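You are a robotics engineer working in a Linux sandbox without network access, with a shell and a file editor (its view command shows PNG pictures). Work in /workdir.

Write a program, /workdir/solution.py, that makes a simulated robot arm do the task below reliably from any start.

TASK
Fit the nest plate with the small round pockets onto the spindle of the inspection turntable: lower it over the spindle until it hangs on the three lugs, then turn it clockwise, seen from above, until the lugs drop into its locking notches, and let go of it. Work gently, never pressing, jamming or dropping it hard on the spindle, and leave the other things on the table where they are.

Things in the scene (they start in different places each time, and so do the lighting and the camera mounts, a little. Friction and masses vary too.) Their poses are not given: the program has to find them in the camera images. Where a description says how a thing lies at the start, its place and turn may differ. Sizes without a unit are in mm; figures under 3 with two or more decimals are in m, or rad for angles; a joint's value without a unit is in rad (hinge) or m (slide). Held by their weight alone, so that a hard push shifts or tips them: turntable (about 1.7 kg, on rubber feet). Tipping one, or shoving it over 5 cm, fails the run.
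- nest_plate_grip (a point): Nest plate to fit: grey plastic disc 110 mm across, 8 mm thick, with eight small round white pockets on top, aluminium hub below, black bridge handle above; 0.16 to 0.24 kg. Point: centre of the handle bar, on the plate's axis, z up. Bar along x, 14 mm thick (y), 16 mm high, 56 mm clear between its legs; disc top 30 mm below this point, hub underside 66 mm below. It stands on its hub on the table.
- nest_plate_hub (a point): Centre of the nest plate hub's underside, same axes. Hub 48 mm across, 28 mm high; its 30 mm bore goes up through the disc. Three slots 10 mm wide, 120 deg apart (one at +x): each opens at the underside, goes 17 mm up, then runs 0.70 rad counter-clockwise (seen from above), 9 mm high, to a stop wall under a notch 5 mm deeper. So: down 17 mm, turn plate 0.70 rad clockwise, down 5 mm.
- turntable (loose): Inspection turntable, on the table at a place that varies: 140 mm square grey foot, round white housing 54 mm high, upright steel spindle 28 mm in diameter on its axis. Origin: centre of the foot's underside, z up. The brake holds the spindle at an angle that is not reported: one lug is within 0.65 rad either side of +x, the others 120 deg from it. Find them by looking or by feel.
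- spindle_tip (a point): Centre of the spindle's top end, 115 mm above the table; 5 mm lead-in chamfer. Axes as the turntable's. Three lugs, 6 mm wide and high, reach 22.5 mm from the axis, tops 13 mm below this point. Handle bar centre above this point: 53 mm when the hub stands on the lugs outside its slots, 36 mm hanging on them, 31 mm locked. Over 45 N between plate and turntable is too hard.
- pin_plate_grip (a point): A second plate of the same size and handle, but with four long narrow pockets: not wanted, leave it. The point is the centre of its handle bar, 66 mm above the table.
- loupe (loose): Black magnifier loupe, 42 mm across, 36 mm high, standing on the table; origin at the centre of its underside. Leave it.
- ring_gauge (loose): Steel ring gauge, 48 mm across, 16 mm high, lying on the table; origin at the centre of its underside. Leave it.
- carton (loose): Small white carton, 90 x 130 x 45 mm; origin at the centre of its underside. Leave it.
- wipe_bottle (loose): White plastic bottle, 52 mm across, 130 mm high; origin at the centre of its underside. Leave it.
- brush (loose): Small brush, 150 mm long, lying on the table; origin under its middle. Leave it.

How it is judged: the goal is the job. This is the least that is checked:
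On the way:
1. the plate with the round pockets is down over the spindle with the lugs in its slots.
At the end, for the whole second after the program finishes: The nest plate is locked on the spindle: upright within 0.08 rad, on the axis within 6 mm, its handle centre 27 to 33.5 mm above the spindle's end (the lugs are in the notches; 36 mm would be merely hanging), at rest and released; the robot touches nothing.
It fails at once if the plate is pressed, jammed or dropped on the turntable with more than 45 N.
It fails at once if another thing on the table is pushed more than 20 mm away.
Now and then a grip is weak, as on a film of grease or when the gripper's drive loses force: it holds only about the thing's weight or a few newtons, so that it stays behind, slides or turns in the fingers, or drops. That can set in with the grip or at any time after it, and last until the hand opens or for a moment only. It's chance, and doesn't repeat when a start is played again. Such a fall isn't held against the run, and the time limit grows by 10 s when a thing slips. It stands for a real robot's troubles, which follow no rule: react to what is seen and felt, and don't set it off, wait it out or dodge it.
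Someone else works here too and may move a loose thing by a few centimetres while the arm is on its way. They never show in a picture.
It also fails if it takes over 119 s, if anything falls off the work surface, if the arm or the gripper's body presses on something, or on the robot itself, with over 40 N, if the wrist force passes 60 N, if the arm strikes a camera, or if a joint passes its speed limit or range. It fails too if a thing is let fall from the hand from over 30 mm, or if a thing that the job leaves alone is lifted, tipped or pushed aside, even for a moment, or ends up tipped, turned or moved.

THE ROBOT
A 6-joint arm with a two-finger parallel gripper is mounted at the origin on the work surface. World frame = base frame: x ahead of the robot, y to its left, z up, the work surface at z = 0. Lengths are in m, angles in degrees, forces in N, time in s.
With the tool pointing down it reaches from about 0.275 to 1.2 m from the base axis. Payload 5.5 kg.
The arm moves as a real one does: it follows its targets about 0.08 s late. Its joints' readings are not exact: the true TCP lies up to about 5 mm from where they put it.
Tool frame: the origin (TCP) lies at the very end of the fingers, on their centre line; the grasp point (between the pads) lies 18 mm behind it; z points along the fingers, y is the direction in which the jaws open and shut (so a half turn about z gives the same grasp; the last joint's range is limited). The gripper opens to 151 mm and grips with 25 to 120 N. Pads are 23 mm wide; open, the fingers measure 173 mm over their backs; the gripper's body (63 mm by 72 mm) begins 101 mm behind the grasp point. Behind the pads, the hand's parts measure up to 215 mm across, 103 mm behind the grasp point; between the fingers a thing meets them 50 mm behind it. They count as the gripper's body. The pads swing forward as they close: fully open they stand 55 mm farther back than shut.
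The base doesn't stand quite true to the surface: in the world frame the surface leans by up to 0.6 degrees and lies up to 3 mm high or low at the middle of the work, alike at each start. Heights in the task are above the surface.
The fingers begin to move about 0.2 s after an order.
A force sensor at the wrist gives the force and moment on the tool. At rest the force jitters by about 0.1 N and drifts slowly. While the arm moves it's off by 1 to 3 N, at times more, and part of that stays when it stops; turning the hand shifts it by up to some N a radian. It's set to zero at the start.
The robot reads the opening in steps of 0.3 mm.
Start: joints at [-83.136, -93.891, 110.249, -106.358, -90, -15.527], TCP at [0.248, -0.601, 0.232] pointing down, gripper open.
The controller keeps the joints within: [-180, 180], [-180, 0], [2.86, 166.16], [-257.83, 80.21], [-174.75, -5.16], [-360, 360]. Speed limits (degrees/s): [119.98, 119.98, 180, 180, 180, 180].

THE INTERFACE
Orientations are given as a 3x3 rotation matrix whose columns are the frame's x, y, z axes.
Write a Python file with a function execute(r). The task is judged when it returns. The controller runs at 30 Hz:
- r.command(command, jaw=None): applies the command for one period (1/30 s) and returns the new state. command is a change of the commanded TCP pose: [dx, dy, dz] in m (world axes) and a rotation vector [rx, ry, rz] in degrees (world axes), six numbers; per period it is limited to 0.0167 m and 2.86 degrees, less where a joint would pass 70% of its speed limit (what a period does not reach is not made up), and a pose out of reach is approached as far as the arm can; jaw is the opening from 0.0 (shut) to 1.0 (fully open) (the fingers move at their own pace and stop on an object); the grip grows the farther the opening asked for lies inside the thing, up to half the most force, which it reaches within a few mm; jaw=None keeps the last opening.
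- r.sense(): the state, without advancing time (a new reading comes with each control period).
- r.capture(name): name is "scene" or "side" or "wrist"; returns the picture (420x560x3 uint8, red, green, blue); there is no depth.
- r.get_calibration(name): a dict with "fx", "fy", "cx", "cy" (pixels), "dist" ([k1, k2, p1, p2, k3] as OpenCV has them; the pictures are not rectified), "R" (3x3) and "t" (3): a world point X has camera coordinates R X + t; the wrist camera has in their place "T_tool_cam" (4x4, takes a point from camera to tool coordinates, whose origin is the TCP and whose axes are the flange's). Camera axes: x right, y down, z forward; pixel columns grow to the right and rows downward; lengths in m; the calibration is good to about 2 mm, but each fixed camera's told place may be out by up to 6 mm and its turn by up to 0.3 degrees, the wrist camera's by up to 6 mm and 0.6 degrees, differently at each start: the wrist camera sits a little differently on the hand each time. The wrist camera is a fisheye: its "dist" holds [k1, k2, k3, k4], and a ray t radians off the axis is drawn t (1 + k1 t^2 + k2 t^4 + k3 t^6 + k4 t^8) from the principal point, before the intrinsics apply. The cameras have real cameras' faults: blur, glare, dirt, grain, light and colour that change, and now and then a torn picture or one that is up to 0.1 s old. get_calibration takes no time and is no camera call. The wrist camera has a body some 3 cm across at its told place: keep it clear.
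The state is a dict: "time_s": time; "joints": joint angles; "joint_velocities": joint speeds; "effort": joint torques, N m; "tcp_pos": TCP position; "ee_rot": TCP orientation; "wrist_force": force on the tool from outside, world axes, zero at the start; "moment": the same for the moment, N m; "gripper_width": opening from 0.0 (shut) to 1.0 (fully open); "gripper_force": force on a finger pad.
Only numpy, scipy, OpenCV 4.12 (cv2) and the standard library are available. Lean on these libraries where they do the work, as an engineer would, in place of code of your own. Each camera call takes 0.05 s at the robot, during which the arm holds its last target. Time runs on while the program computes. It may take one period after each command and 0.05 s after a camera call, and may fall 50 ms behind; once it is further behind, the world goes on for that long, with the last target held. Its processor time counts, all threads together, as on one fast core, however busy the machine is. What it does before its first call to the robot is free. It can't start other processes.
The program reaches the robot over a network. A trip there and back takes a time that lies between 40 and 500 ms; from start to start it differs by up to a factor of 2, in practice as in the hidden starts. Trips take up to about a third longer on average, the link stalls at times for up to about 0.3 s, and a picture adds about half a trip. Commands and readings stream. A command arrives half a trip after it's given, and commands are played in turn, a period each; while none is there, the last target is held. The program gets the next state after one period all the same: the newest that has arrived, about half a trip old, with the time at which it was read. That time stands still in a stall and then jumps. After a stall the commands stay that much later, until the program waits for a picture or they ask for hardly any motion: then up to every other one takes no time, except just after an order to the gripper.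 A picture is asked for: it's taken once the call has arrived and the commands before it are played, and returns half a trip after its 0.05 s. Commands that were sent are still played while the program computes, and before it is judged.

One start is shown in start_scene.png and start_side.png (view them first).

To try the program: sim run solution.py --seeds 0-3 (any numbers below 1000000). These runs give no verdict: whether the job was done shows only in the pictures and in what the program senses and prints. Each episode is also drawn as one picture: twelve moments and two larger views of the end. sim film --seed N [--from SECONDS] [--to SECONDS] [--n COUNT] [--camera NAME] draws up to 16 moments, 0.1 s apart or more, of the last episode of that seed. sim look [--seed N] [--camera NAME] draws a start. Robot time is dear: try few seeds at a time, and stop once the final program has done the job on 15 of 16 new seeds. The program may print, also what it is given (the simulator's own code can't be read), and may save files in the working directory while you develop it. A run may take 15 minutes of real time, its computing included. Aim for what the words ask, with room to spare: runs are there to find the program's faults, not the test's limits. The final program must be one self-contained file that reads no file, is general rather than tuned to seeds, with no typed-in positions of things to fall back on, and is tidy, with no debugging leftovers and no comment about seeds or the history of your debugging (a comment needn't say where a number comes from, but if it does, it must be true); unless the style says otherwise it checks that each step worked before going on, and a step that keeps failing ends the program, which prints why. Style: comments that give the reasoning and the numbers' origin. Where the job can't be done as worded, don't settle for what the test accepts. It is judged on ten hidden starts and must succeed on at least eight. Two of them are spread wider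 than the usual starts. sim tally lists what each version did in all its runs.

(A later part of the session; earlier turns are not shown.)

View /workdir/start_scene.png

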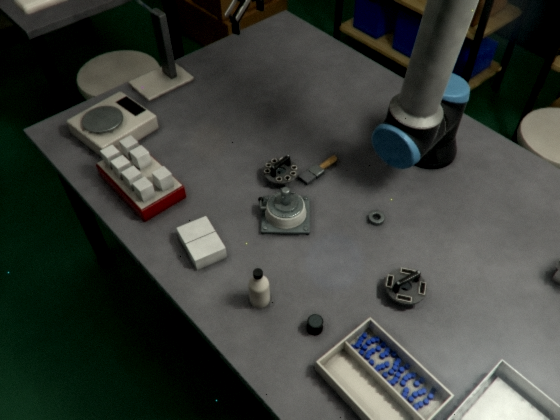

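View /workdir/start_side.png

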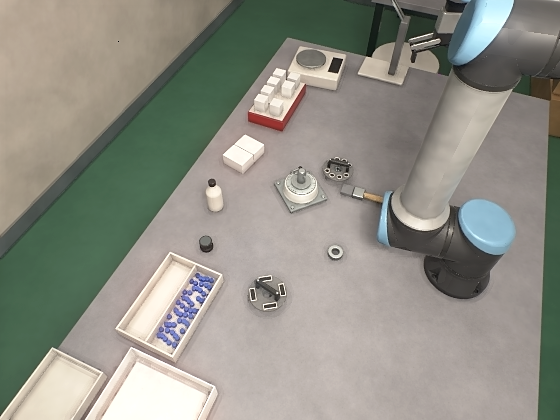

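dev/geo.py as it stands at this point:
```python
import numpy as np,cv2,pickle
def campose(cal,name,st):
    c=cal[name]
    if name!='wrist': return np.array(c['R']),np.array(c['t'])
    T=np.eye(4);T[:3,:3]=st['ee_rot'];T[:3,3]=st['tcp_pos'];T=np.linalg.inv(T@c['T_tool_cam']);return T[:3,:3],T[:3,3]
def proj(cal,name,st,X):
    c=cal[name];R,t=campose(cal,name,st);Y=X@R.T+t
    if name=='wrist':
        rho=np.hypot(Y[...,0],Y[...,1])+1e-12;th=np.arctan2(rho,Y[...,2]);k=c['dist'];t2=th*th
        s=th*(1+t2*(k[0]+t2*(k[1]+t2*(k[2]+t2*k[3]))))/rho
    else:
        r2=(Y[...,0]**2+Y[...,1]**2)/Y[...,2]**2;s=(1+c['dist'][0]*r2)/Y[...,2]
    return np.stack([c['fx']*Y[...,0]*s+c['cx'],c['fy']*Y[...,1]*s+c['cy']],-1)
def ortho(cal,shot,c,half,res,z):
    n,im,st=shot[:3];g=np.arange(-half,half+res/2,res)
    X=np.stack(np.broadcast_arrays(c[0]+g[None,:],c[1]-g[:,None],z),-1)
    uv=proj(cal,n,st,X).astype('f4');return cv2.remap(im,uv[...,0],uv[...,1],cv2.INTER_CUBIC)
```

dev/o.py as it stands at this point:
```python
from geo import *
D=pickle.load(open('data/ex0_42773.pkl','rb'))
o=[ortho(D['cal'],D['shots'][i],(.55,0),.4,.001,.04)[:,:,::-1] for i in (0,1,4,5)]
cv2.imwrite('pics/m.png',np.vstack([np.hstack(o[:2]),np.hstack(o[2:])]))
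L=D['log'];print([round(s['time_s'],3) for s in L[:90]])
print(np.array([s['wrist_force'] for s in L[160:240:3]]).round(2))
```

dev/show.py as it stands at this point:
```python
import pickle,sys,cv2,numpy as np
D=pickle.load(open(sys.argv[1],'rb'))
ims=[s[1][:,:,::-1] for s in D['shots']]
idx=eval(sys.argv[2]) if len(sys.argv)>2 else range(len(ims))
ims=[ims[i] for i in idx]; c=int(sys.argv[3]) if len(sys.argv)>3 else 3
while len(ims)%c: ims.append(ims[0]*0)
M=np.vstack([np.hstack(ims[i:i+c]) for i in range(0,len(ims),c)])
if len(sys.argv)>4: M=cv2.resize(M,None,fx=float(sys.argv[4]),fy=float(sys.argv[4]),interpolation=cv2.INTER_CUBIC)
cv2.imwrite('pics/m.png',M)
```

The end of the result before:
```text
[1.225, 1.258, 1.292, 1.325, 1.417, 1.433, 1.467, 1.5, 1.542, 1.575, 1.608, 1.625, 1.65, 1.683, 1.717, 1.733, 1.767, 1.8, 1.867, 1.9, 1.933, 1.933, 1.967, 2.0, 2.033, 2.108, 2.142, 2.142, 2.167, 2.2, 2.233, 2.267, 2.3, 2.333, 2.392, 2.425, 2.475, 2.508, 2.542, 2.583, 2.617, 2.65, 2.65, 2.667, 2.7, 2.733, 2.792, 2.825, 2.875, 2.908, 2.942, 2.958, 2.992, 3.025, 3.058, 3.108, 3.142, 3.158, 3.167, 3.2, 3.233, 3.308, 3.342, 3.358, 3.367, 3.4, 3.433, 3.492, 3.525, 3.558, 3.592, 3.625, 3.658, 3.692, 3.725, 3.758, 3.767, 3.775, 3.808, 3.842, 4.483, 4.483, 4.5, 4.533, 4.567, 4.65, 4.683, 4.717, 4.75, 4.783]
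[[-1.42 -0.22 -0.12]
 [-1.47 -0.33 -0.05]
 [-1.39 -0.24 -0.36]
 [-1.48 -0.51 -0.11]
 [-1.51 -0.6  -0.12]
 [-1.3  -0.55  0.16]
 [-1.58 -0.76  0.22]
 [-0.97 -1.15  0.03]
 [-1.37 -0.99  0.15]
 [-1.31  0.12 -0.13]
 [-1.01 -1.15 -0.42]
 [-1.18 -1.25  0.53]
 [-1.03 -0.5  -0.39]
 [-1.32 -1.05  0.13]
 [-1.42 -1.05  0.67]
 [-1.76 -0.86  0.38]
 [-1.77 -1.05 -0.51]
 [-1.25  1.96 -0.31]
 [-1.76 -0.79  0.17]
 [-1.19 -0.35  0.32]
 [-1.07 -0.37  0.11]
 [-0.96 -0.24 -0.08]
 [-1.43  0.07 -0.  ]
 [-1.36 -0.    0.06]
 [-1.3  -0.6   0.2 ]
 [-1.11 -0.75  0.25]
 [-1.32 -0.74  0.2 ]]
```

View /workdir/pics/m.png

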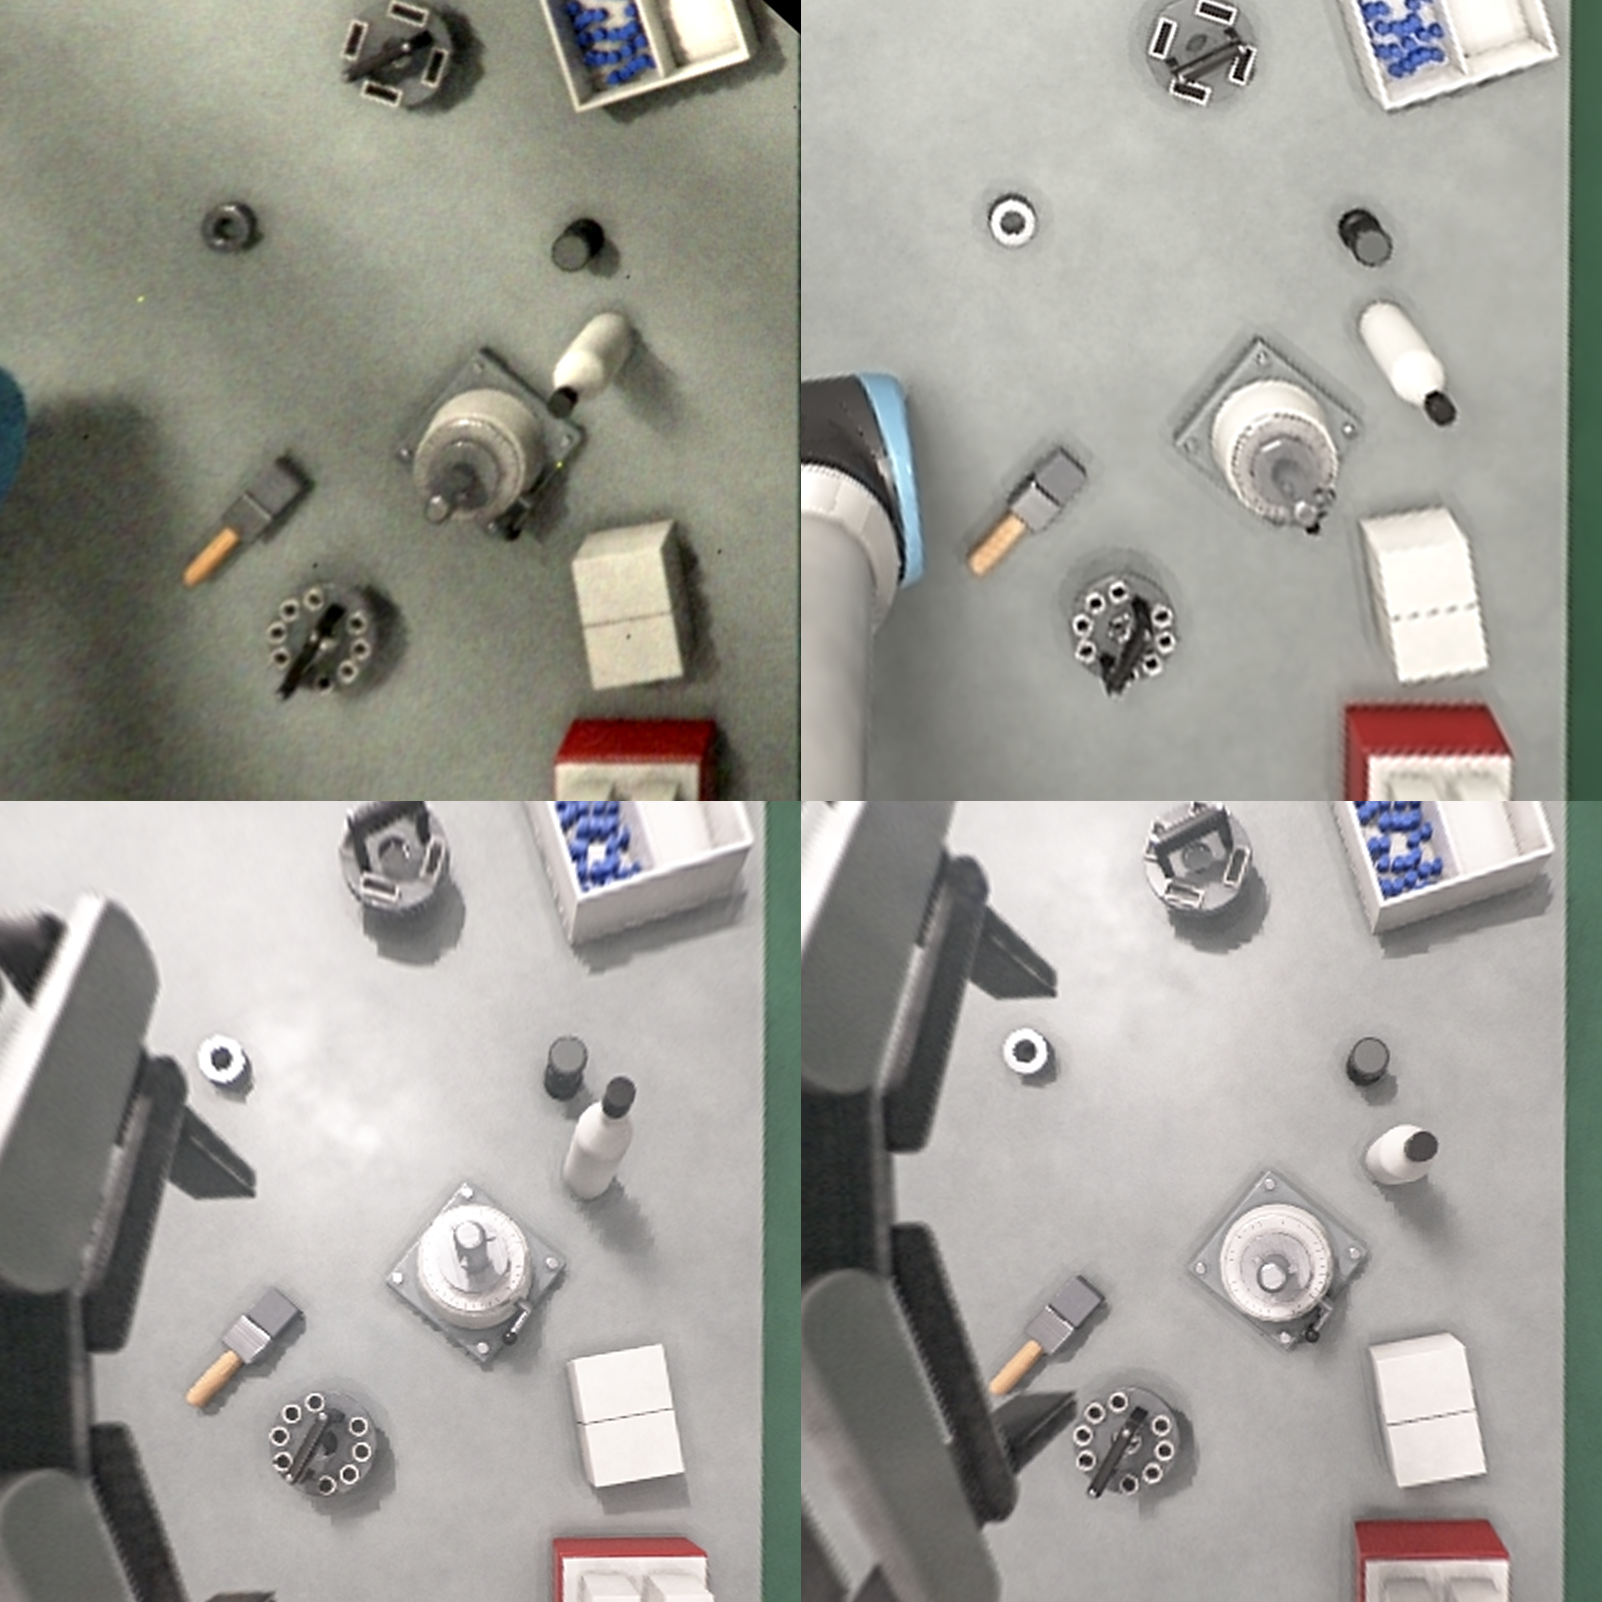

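```bash
cd /workdir; cat > dev/ex1.py <<'E'
import numpy as np, cv2, pickle, time, os
from scipy.spatial.transform import Rotation as Ro
def execute(r):
    np.set_printoptions(precision=4,suppress=True)
    s=r.sense()
    cal={n:r.get_calibration(n) for n in('scene','side','wrist')}
    D={'cal':cal,'shots':[],'log':[]}
    def shot(n):
        im=r.capture(n); D['shots'].append((n,im,r.sense()))
    P=np.array(s['tcp_pos']);R=np.array(s['ee_rot'])
    def go(p,Rn,T,jaw=None,w=8):
        nonlocal P,R
        n=int(T*30);p=np.array(p);rv=Ro.from_matrix(Rn@R.T).as_rotvec(degrees=True);d=p-P;u0=0
        for i in range(1,n+1):
            u=i/n;u=u*u*(3-2*u)
            st=r.command(list(d*(u-u0))+list(rv*(u-u0)),jaw);u0=u;D['log'].append(st)
        P=p;R=Rn
        for i in range(w): D['log'].append(r.command([0]*6,jaw))
    def Rd(a,tilt=0): return Ro.from_euler('z',a,degrees=True).as_matrix()@np.diag([1,-1,-1.])@Ro.from_euler('y',tilt,degrees=True).as_matrix()
    def over(c,a,off,z): return np.r_[np.array(c)-off*np.array([np.cos(np.radians(a)),np.sin(np.radians(a))]),z]
    T=(.627,-.06);Q=(.472,-.24)
    go(over(T,0,.09,.2),Rd(0),2.5)
    for a,off,z in [(0,.09,.11),(0,.04,.11),(-60,.09,.11),(60,.09,.11)]:
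        go(over(T,a,off,z),Rd(a),1.5);shot('wrist')
    go(over(Q,60,.08,.13),Rd(60),1.5);shot('wrist')
    go(over(Q,60,.08,.05),Rd(60),1.);shot('wrist')
    go(over(Q,60,.0,.08),Rd(60),1.);shot('wrist')
    go(over(Q,-30,.06,.06),Rd(-30),2.);shot('wrist')
    go(over(Q,60,.0,.10),Rd(60),2.,.3);shot('wrist')
    pickle.dump(D,open('data/ex1.pkl','wb'))
E
sim run dev/ex1.py --seeds 0; cat > dev/o.py <<'E'
from geo import *
D=pickle.load(open('data/ex1.pkl','rb'))
o=[ortho(D['cal'],D['shots'][i],(.627,-.06),.1,.0004,.102)[:,:,::-1] for i in range(4)]+[ortho(D['cal'],D['shots'][i],(.472,-.24),.1,.0004,.04)[:,:,::-1] for i in range(4,9)]
cv2.imwrite('pics/m.png',np.vstack([np.hstack(o[i:i+3]) for i in (0,3,6)]))
E
python3 dev/o.py
```

View /workdir/pics/m.png

```text
seed 0: ran (24.31 s, 0.1 s of it while the program computed)
  peaks (forces smoothed over 0.04 s; joint_speed as a share of its limit): {'wrist_N': 2.22, 'joint_speed': 0.56}
seed 0 drawn, picture: /workdir/pics/film_2_0.png
1 run
```

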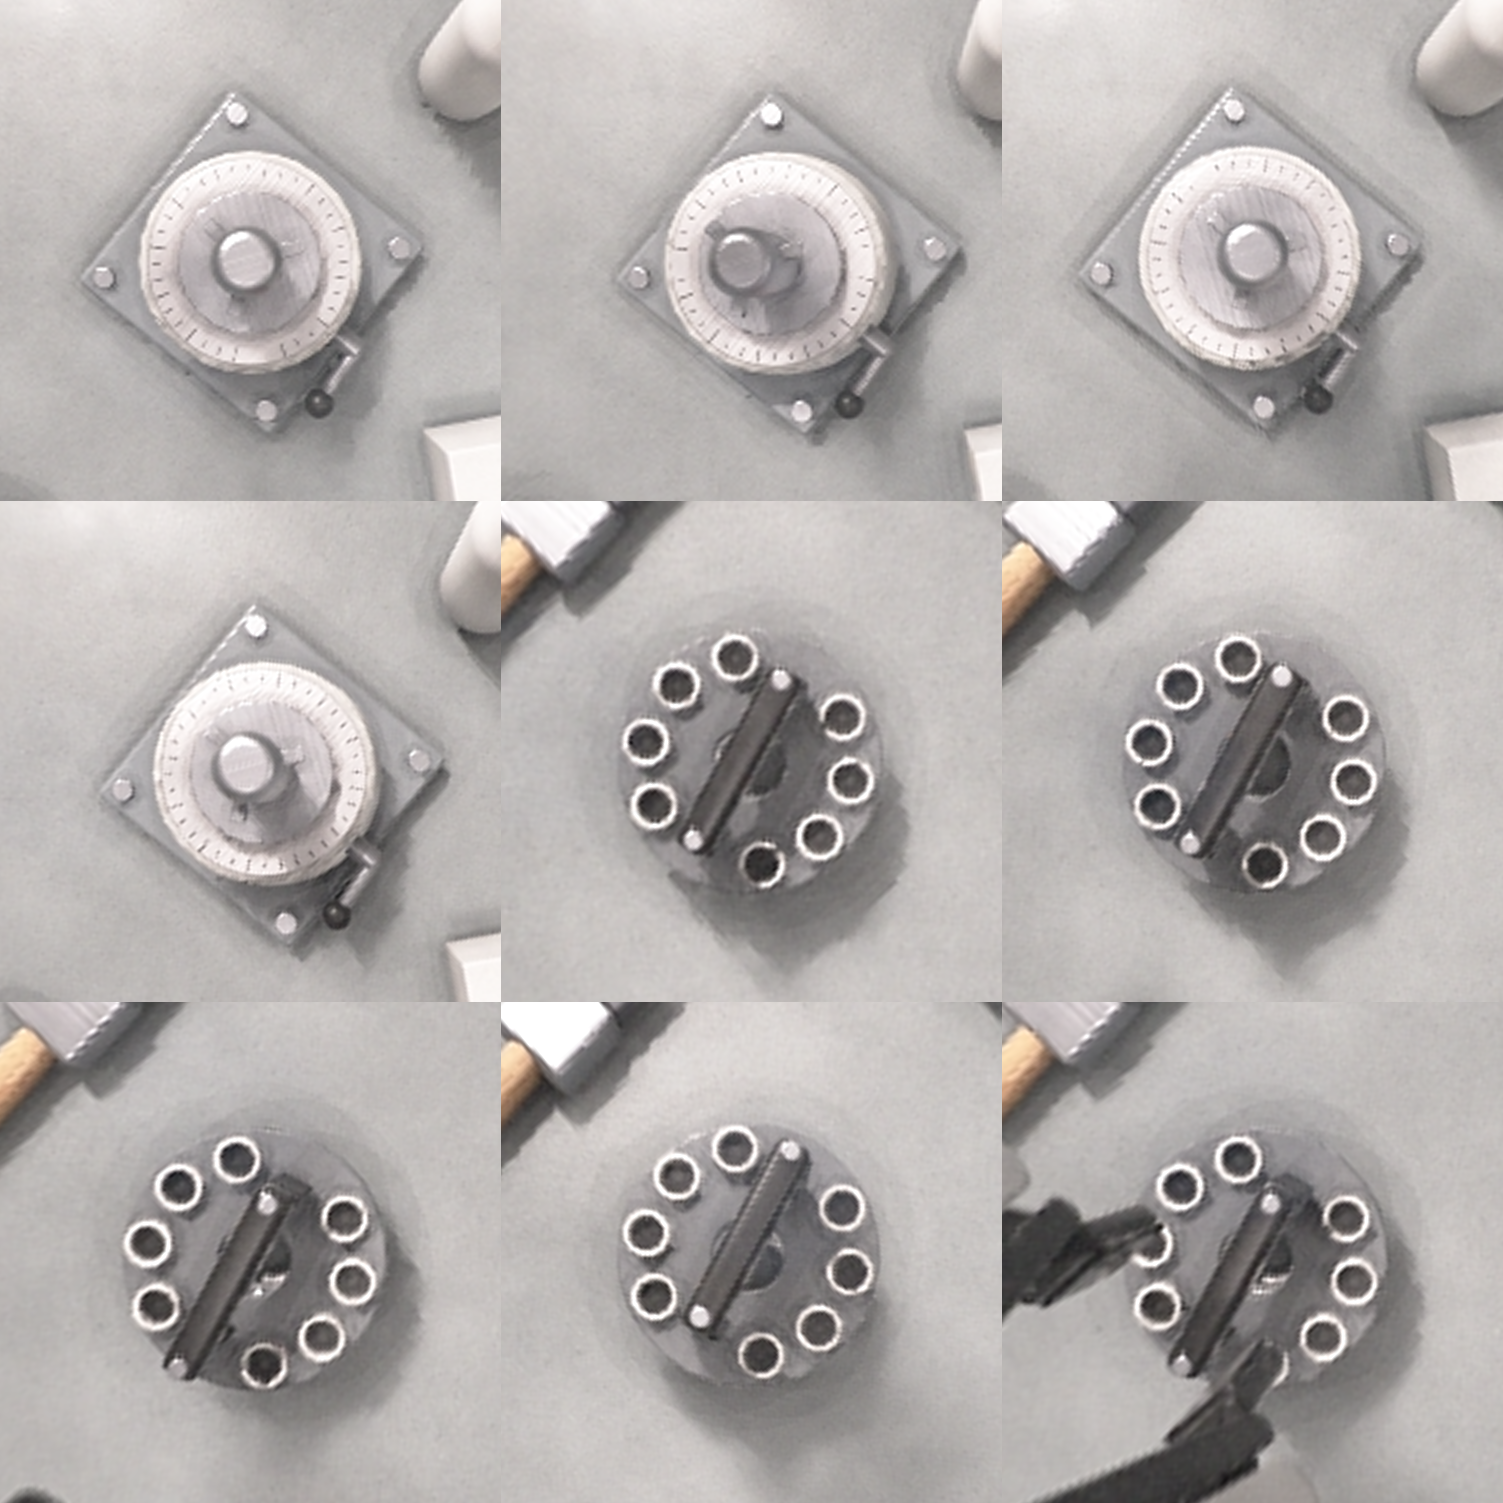

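```bash
cd /workdir; cat > dev/o.py <<'E'
from geo import *
from scipy.optimize import least_squares
from scipy.spatial.transform import Rotation as Ro
import copy
np.set_printoptions(precision=4,suppress=True,linewidth=150)
D=pickle.load(open('data/ex1.pkl','rb'));cal=D['cal']
D0=pickle.load(open('data/ex0_42773.pkl','rb'))
res=.0004
def peak(g,tp,p,w):
    m=cv2.matchTemplate(g,tp,cv2.TM_CCOEFF_NORMED);h=tp.shape[0]//2
    x,y=int(p[0]-h),int(p[1]-h);s=m[y-w:y+w+1,x-w:x+w+1];j,i=np.unravel_index(s.argmax(),s.shape);y+=j-w;x+=i-w
    f=lambda a,b,c:.5*(a-c)/(a-2*b+c)
    return np.array([x+h+f(*m[y,x-1:x+2]),y+h+f(*m[y-1:y+2,x])]),m[y,x]
g=np.arange(-28,29)*res;rr=np.hypot(*np.meshgrid(g,g))
ring=np.exp(-((rr-.0078)/.0015)**2).astype('f4'); dot=(1/(1+np.exp((rr-.0037)/.0005))).astype('f4')[12:-12,12:-12].copy()
obs=[]
P=[(233,155),(175,183),(144,241),(153,304),(263,363),(319,335),(349,279),(342,217)]
for sh in D['shots'][4:8]+D0['shots'][3:6]:
    G=cv2.cvtColor(ortho(cal,sh,(.472,-.24),.1,res,.04),cv2.COLOR_RGB2GRAY).astype('f4')
    for k,p in enumerate(P):
        q,s=peak(G,ring,p,14)
        if s>.6: obs.append((sh,k,proj(cal,'wrist',sh[2],np.array([.372+q[0]*res,-.14-q[1]*res,.04]))))
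n0=len(obs)
S=[(237,114),(103,277),(266,410),(400,247)]
for sh in D['shots'][:4]:
    G=cv2.cvtColor(ortho(cal,sh,(.627,-.06),.1,res,.102),cv2.COLOR_RGB2GRAY).astype('f4')
    for k,p in enumerate(S):
        q,s=peak(G,dot,p,38)
        if s>.6: obs.append((sh,8+k,proj(cal,'wrist',sh[2],np.array([.527+q[0]*res,.04-q[1]*res,.102]))))
print(n0,len(obs))
def mk(x):
    c=copy.deepcopy(cal);d=np.eye(4);d[:3,:3]=Ro.from_rotvec(x[3:6]).as_matrix();c['wrist']['T_tool_cam']=c['wrist']['T_tool_cam']@d;c['wrist']['T_tool_cam'][:3,3]+=x[:3];return c
def f(x):
    c=mk(x);X=x[6:].reshape(-1,3)
    return np.r_[np.concatenate([proj(c,'wrist',sh[2],X[k])-uv for sh,k,uv in obs]),x[:3]/.004*.15,x[3:6]/.007*.15]
x0=np.r_[np.zeros(6),np.array([[.372+p[0]*res,-.14-p[1]*res,.04] for p in P]+[[.527+p[0]*res,.04-p[1]*res,.02] for p in S]).ravel()]
o=least_squares(f,x0,loss='soft_l1',f_scale=.3);print(o.x[:6],np.std(o.fun));X=o.x[6:].reshape(-1,3)
for Y in X[:8],X[8:]:
    c=Y.mean(0);print(c,np.hypot(*(Y-c)[:,:2].T),np.degrees(np.arctan2((Y-c)[:,1],(Y-c)[:,0])),Y[:,2])
print(o.fun[:-6].reshape(-1,2).T.round(1))
c2=mk(o.x);pickle.dump(c2,open('data/cal0.pkl','wb'))
ims=[]
for z in .054,.102:
  st=[ortho(c2,sh,c[:2],.07,.0002,z).astype('f4') for sh in D['shots'][:4]]
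  ims.append(np.hstack([st[0],np.mean(st,0)]))
cv2.imwrite('pics/m.png',np.clip((np.vstack(ims)[:,:,::-1]-90)*1.6,0,255))
E
python3 dev/o.py
```

View /workdir/pics/m.png

```text
55 70
[ 0.0018 -0.0016  0.      0.0037  0.0022  0.0101] 0.11708762665697292
[ 0.4732 -0.2417  0.0388] [0.0417 0.0417 0.0417 0.0417 0.0419 0.0417 0.0417 0.0417] [  96.7813  132.7423  168.6626 -155.4415  -83.1219  -47.3005  -11.3363   24.7147] [0.0393 0.0392 0.039  0.0385 0.0383 0.0384 0.0385 0.0389]
[ 0.628  -0.0628  0.019 ] [0.0815 0.0812 0.0822 0.0809] [  95.0745 -175.0297  -84.765     5.4567] [0.019  0.0194 0.0177 0.0198]
[[ 0.1  0.1  0.1  0.1  0.1  0.1  0.1  0.1 -0.2 -0.2 -0.2 -0.2 -0.2 -0.2 -0.2 -0.2  0.   0.   0.   0.1  0.   0.1  0.1  0.1  0.   0.   0.1  0.1  0.
  -0.1 -0.  -0.1  0.  -0.  -0.  -0.   0.1  0.   0.1  0.   0.1 -0.  -0.1  0.  -0.1 -0.1 -0.1 -0.  -0.  -0.  -0.1 -0.  -0.2 -0.1 -0.1 -0.1  0.2  0.2
   0.2  0.1  0.   0.   0.1 -0.   0.1  0.1  0.  -0.  -0.  -0.1]
 [-0.1 -0.1 -0.1 -0.1  0.  -0.  -0.  -0.   0.1  0.1  0.1  0.1  0.   0.1  0.1  0.1  0.1  0.1  0.1  0.  -0.   0.1  0.1  0.1 -0.1 -0.1 -0.1 -0.1 -0.3
  -0.2 -0.1 -0.1  0.2  0.2  0.2  0.2  0.4  0.2  0.2  0.3 -0.1 -0.1 -0.1 -0.1 -0.  -0.1 -0.  -0.  -0.1 -0.1 -0.  -0.2 -0.  -0.1 -0.1 -0.1 -0.1 -0.2
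  -0.3  0.   0.1 -0.   0.1  0.2  0.1  0.2 -0.1 -0.  -0.1 -0. ]]
[ WARN:0@15.016] global loadsave.cpp:1063 imwrite_ Unsupported depth image for selected encoder is fallbacked to CV_8U.
```

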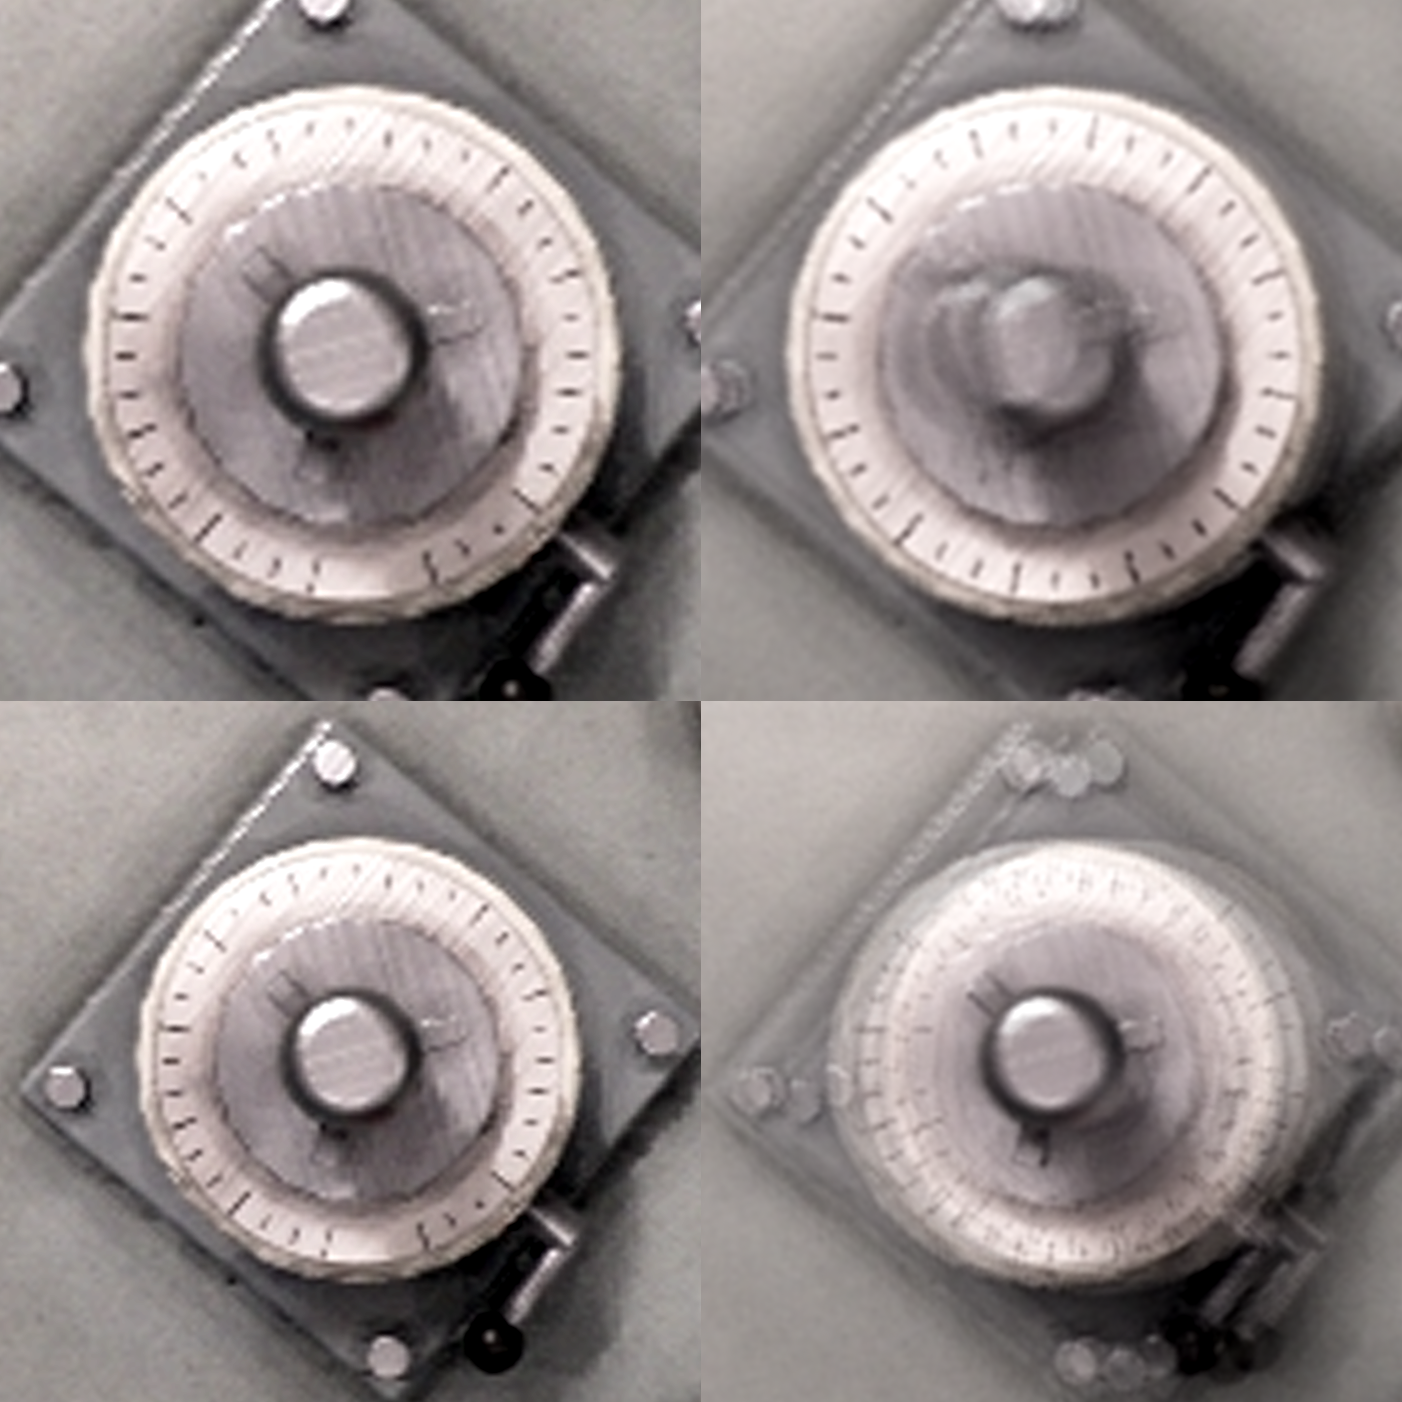

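```bash
cd /workdir; cat > dev/ex2.py <<'E'
import numpy as np, cv2, pickle, time, os
from scipy.spatial.transform import Rotation as Ro
def execute(r):
    np.set_printoptions(precision=2,suppress=True,linewidth=150)
    s=r.sense()
    cal={n:r.get_calibration(n) for n in('scene','side','wrist')}
    D={'cal':cal,'shots':[],'log':[]}
    def shot(n):
        im=r.capture(n); D['shots'].append((n,im,r.sense()))
    P=np.array(s['tcp_pos']);R=np.array(s['ee_rot'])
    def go(p,Rn,T,jaw=None,w=12):
        nonlocal P,R
        n=int(T*30);p=np.array(p);rv=Ro.from_matrix(Rn@R.T).as_rotvec(degrees=True);d=p-P;u0=0
        for i in range(1,n+1):
            u=i/n;u=u*u*(3-2*u)
            st=r.command(list(d*(u-u0))+list(rv*(u-u0)),jaw);u0=u;D['log'].append(st)
        P=p;R=Rn
        for i in range(w): D['log'].append(r.command([0]*6,jaw))
    def Rd(a,tilt=0): return Ro.from_euler('z',a,degrees=True).as_matrix()@np.diag([1,-1,-1.])
    def over(c,a,off,z): return np.r_[np.array(c)-off*np.array([np.cos(np.radians(a)),np.sin(np.radians(a))]),z]
    F0=np.zeros(6)
    def F(): return np.mean([np.r_[s['wrist_force'],s['moment']*100] for s in D['log'][-3:]],0)-F0
    def pr(t):
        s=r.sense();print(t,round(s['time_s'],1),P*1e3,(s['tcp_pos']-P)*1e3,F(),round(s['gripper_width']*151,1),round(s['gripper_force'],1))
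    T=(.628,-.0628);Q=(.4732,-.2417)
    go(over(Q,60.7,0,.12),Rd(60.7),2.5,.28)
    go(over(Q,60.7,0,.05),R,1.2);shot('wrist');F0=F()
    for w in (20,16,14,13,12,11,10,8,5):
        go(P,R,.1,w/151,20);pr('jaw%d'%w)
    shot('wrist')
    for i in range(6):
        go(P-[0,0,.0002],R,.1);pr('dn')
        if F()[2]>15:break
    go(P+[0,0,.02],R,.7);pr('up');shot('wrist')
    go(np.r_[P[:2],.19],R,1.2);pr('up')
    go(over(T,74,.097,.19),Rd(74),1.5);shot('wrist');shot('side')
    go(over(T,74,0,.19),R,1);shot('wrist')
    go(over(T,74,0,.17),R,1);F0=F()+F0;pr('z')
    def down(zmin,dz):
        while P[2]>zmin:
            go(P-[0,0,dz],R,.1,w=11);pr('dn')
            if np.linalg.norm(F()[:3])>5:break
    down(.156,.001);down(.146,.0005)
    go(P+[0,0,.002],R,.2);pr('up')
    c=P.copy()
    for d in np.array([[1,0,0],[-1,0,0],[0,1,0],[0,-1,0]]):
        for k in range(1,8):
            go(c+d*k*.0005,R,.1);pr('lat')
            if np.linalg.norm(F()[:2])>4:break
        go(c,R,.2)
    shot('wrist')
    pickle.dump(D,open('data/ex2.pkl','wb'))
E
sim run dev/ex2.py --seeds 0; python3 dev/show.py data/ex2.pkl "[0,1,3,4,5,6]" 2 1.5
```

View /workdir/pics/m.png

```text
seed 0: ran (50.73 s)
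  peaks (forces smoothed over 0.04 s; joint_speed as a share of its limit): {'wrist_N': 16.7, 'joint_speed': 0.3}
  printed:
    jaw20 5.6 [ 473.2 -241.7   50. ] [ 0. -0.  0.] [-0.09 -0.03  0.17 -0.47 -0.21 -0.05] 20.0 0.0
    jaw16 6.3 [ 473.2 -241.7   50. ] [0. 0. 0.] [-0.15 -0.09  0.17 -0.29 -0.06 -0.15] 16.1 0.0
    jaw14 7.1 [ 473.2 -241.7   50. ] [ 0.03 -0.03  0.03] [-0.18  0.07  0.64  1.7   1.93 -0.35] 14.0 0.9
    jaw13 7.8 [ 473.2 -241.7   50. ] [ 0.12 -0.12  0.14] [ 0.07  0.03  1.92  2.89 -0.04 -0.25] 13.2 11.5
    jaw12 8.6 [ 473.2 -241.7   50. ] [ 0.19 -0.2   0.24] [-0.13  0.26  3.51 11.24  8.57 -0.38] 12.7 22.5
    jaw11 9.4 [ 473.2 -241.7   50. ] [ 0.27 -0.27  0.35] [-0.42  0.69  5.41 24.53 22.33 -0.12] 11.9 33.2
    jaw10 10.2 [ 473.2 -241.7   50. ] [ 0.34 -0.35  0.45] [-0.94  0.89  7.46 36.1  35.33 -0.04] 11.4 43.6
    jaw8 10.9 [ 473.2 -241.7   50. ] [ 0.48 -0.49  0.64] [-1.14  1.28 10.39 52.15 50.31 -0.43] 10.1 60.7
    jaw5 11.7 [ 473.2 -241.7   50. ] [ 0.48 -0.49  0.64] [-1.27  1.22 10.38 52.4  50.63  0.48] 10.1 60.7
    dn 12.7 [ 473.2 -241.7   49.8] [ 0.58 -0.59  0.8 ] [-1.94  2.17 14.26 85.51 87.51  0.56] 10.1 61.3
    dn 13.2 [ 473.2 -241.7   49.6] [ 0.71 -0.72  0.98] [ -2.42   2.44  16.79  98.72 102.02   0.3 ] 10.1 61.7
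    up 14.3 [ 473.2 -241.7   69.6] [-0.05  0.06 -0.15] [-0.13  0.1  -1.69  0.61  0.09 -0.11] 9.9 60.9
    up 16.3 [ 473.2 -241.7  190. ] [ 0.01  0.   -0.14] [-0.    0.01 -1.32  0.48 -0.01 -0.28] 9.9 60.9
    z 22.5 [628.  -62.8 170. ] [-0.24  0.09 -0.2 ] [0. 0. 0. 0. 0. 0.] 9.9 60.9
    dn 22.9 [628.  -62.8 169. ] [-0.15  0.06  0.15] [-0.05  0.12  0.44 -0.56 -1.19 -0.23] 9.9 60.9
    dn 23.4 [628.  -62.8 168. ] [-0.16  0.07  0.09] [ 0.08 -0.14  0.31 -1.28 -0.96 -0.22] 9.9 60.9
    dn 23.9 [628.  -62.8 167. ] [-0.22  0.09 -0.18] [ 0.01 -0.13  0.07 -1.34 -0.63 -0.37] 9.9 60.9
    dn 24.4 [628.  -62.8 166. ] [-0.22  0.09  0.03] [ 0.01 -0.25  0.04 -0.93 -0.48 -0.26] 9.9 60.9
    dn 24.8 [628.  -62.8 165. ] [-0.14  0.06  0.35] [-0.21 -0.23  0.34 -0.62 -0.55 -0.08] 9.9 60.9
    dn 25.3 [628.  -62.8 164. ] [-0.1  -0.01 -0.1 ] [  0.14  -0.64   0.78 -17.05 -10.47  -0.63] 9.9 61.0
    dn 25.7 [628.  -62.8 163. ] [ 0.03 -0.1   0.11] [  0.54  -1.43   1.65 -57.7  -38.77  -0.37] 9.9 61.1
    dn 26.2 [628.  -62.8 162. ] [ 0.09 -0.15  0.98] [  0.52  -1.49   1.87 -60.51 -35.48  -0.68] 9.9 61.1
    dn 26.7 [628.  -62.8 161. ] [ 0.1  -0.23  0.09] [   1.44   -2.63    0.46 -106.58  -75.42   -0.61] 9.9 60.9
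    dn 27.1 [628.  -62.8 160. ] [ 0.13 -0.24  0.29] [   1.47   -2.61    0.4  -107.19  -72.89   -1.07] 9.9 60.9
    dn 27.6 [628.  -62.8 159. ] [ 0.12 -0.24  0.1 ] [   1.68   -2.6     0.56 -110.34  -80.25   -0.92] 9.9 61.0
    dn 28.1 [628.  -62.8 158. ] [ 0.14 -0.24  0.26] [   1.68   -2.5     0.79 -107.49  -77.54   -0.51] 9.9 61.0
    dn 28.4 [628.  -62.8 157. ] [ 0.15 -0.26  1.03] [   1.18   -2.37    1.15 -106.57  -70.29   -0.64] 9.9 61.0
    dn 29.0 [628.  -62.8 156. ] [ 0.17 -0.25  0.59] [   1.74   -2.45    0.95 -105.48  -73.64   -0.8 ] 9.9 61.0
    dn 29.5 [628.  -62.8 155.5] [ 0.15 -0.25  0.1 ] [   1.75   -2.6     0.77 -109.36  -82.26   -0.5 ] 9.9 61.0
    dn 29.9 [628.  -62.8 155. ] [ 0.15 -0.25  0.14] [   1.82   -2.5     0.58 -109.47  -83.61   -0.12] 9.9 61.0
    dn 30.4 [628.  -62.8 154.5] [ 0.15 -0.25  0.12] [   1.9    -2.75    0.51 -110.06  -85.65   -0.44] 9.9 61.0
    dn 30.9 [628.  -62.8 154. ] [ 0.16 -0.25  0.2 ] [   1.84   -2.57    0.79 -107.17  -82.21   -0.85] 9.9 61.0
    dn 31.3 [628.  -62.8 153.5] [ 0.15 -0.25  0.1 ] [   2.04   -2.58    0.7  -109.37  -87.83   -0.33] 9.9 61.0
    dn 31.8 [628.  -62.8 153. ] [ 0.17 -0.25  0.3 ] [   1.84   -2.51    0.79 -105.02  -80.35   -0.52] 9.9 61.0
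    dn 32.3 [628.  -62.8 152.5] [ 0.17 -0.25  0.41] [   1.93   -2.53    0.89 -104.9   -79.75   -0.78] 9.9 61.0
    dn 32.7 [628.  -62.8 152. ] [ 0.16 -0.24  0.12] [   2.01   -2.45    0.89 -105.98  -85.68   -1.07] 9.9 61.0
    dn 33.2 [628.  -62.8 151.5] [ 0.16 -0.24  0.16] [   2.03   -2.38    1.07 -103.52  -83.39   -1.08] 9.9 61.0
    dn 33.7 [628.  -62.8 151. ] [ 0.17 -0.24  0.22] [   2.04   -2.46    1.   -103.17  -84.16   -1.31] 9.9 61.0
    dn 34.1 [628.  -62.8 150.5] [ 0.16 -0.24  0.1 ] [   1.99   -2.43    0.91 -103.82  -88.34   -0.9 ] 9.9 61.0
    dn 34.6 [628.  -62.8 150. ] [ 0.16 -0.24  0.1 ] [   1.98   -2.44    0.93 -103.57  -87.83   -0.95] 9.9 61.0
    dn 35.1 [628.  -62.8 149.5] [ 0.16 -0.24  0.11] [   2.12   -2.38    0.89 -102.18  -88.96   -0.77] 9.9 61.0
    dn 35.5 [628.  -62.8 149. ] [ 0.18 -0.24  0.34] [  1.87  -2.36   1.09 -99.42 -83.98  -0.51] 9.9 61.0
    dn 36.0 [628.  -62.8 148.5] [ 0.17 -0.23  0.18] [   1.89   -2.41    1.05 -100.03  -86.38   -0.66] 9.9 61.0
    dn 36.5 [628.  -62.8 148. ] [ 0.17 -0.23  0.16] [  1.95  -2.37   0.91 -99.38 -87.6   -0.77] 9.9 61.0
    dn 37.0 [628.  -62.8 147.5] [ 0.17 -0.23  0.11] [   2.18   -2.26    1.03 -100.53  -91.54   -0.6 ] 9.9 61.0
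    dn 37.4 [628.  -62.8 147. ] [ 0.17 -0.23  0.13] [  2.2   -2.3    1.02 -98.58 -89.    -0.37] 9.9 61.0
    dn 37.9 [628.  -62.8 146.5] [ 0.17 -0.23  0.18] [  2.05  -2.38   1.02 -97.09 -88.49  -0.95] 9.9 61.0
    dn 38.4 [628.  -62.8 146. ] [ 0.17 -0.23  0.11] [  2.29  -2.27   0.84 -98.35 -92.87  -0.71] 9.9 61.0
    up 38.9 [628.  -62.8 148. ] [ 0.15 -0.23  0.01] [   2.31   -2.53   -0.32 -105.49  -96.42   -1.14] 9.9 61.0
    lat 39.4 [628.5 -62.8 148. ] [-0.02 -0.19 -0.04] [  1.1   -2.14   0.49 -93.22 -39.91  -1.04] 9.9 61.1
    lat 40.0 [629.  -62.8 148. ] [-0.08 -0.12 -0.11] [  0.69  -1.61   0.28 -74.68 -24.6   -1.07] 9.9 61.0
    lat 40.4 [629.5 -62.8 148. ] [-0.17 -0.07 -0.16] [  0.08  -1.19   0.45 -53.95   1.36  -0.43] 9.9 61.1
    lat 40.9 [630.  -62.8 148. ] [-0.36 -0.05 -0.25] [ -1.11  -1.1    0.55 -56.07  52.34  -0.95] 9.9 61.1
    lat 41.4 [630.5 -62.8 148. ] [-0.53 -0.05 -0.37] [ -2.65  -1.37   0.71 -66.92 121.69  -1.39] 9.9 61.2
    lat 42.0 [631.  -62.8 148. ] [-0.7  -0.07 -0.48] [ -4.13  -2.     0.76 -88.74 183.59  -1.98] 9.9 61.2
    lat 43.0 [627.5 -62.8 148. ] [ 0.33 -0.29  0.12] [   3.55   -2.96   -0.32 -125.73 -159.59   -0.56] 9.9 61.1
    lat 44.1 [628.  -62.3 148. ] [ 0.16 -0.42  0.07] [   2.26   -3.79   -0.17 -160.4  -101.97   -1.38] 9.9 61.1
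    lat 45.2 [628.  -63.3 148. ] [ 0.11 -0.09  0.02] [  1.62  -1.48   0.53 -52.92 -79.42   0.1 ] 9.9 61.2
    lat 45.7 [628.  -63.8 148. ] [ 0.03 -0.01 -0.06] [  1.21  -0.76   0.39 -23.66 -66.56   0.56] 9.9 61.2
    lat 46.2 [628.  -64.3 148. ] [-0.04  0.05 -0.11] [  0.79  -0.62   0.3  -17.23 -44.5    0.19] 9.9 61.2
    lat 46.7 [628.  -64.8 148. ] [-0.11  0.12 -0.16] [  0.25  -0.42   0.32  -9.36 -21.7    0.11] 9.9 61.2
    lat 47.2 [628.  -65.3 148. ] [-0.18  0.14 -0.22] [-0.08  0.05  0.28 10.98 -5.96  0.09] 9.9 61.2
    lat 47.7 [628.  -65.8 148. ] [-0.15  0.28 -0.23] [  0.37   1.02   0.3   54.31 -24.14   0.4 ] 9.9 61.2
    lat 48.2 [628.  -66.3 148. ] [-0.11  0.36 -0.23] [  0.83   2.28   0.22 113.96 -48.46   1.76] 9.9 61.2
seed 0 drawn, picture: /workdir/pics/film_3_0.png
1 run
```

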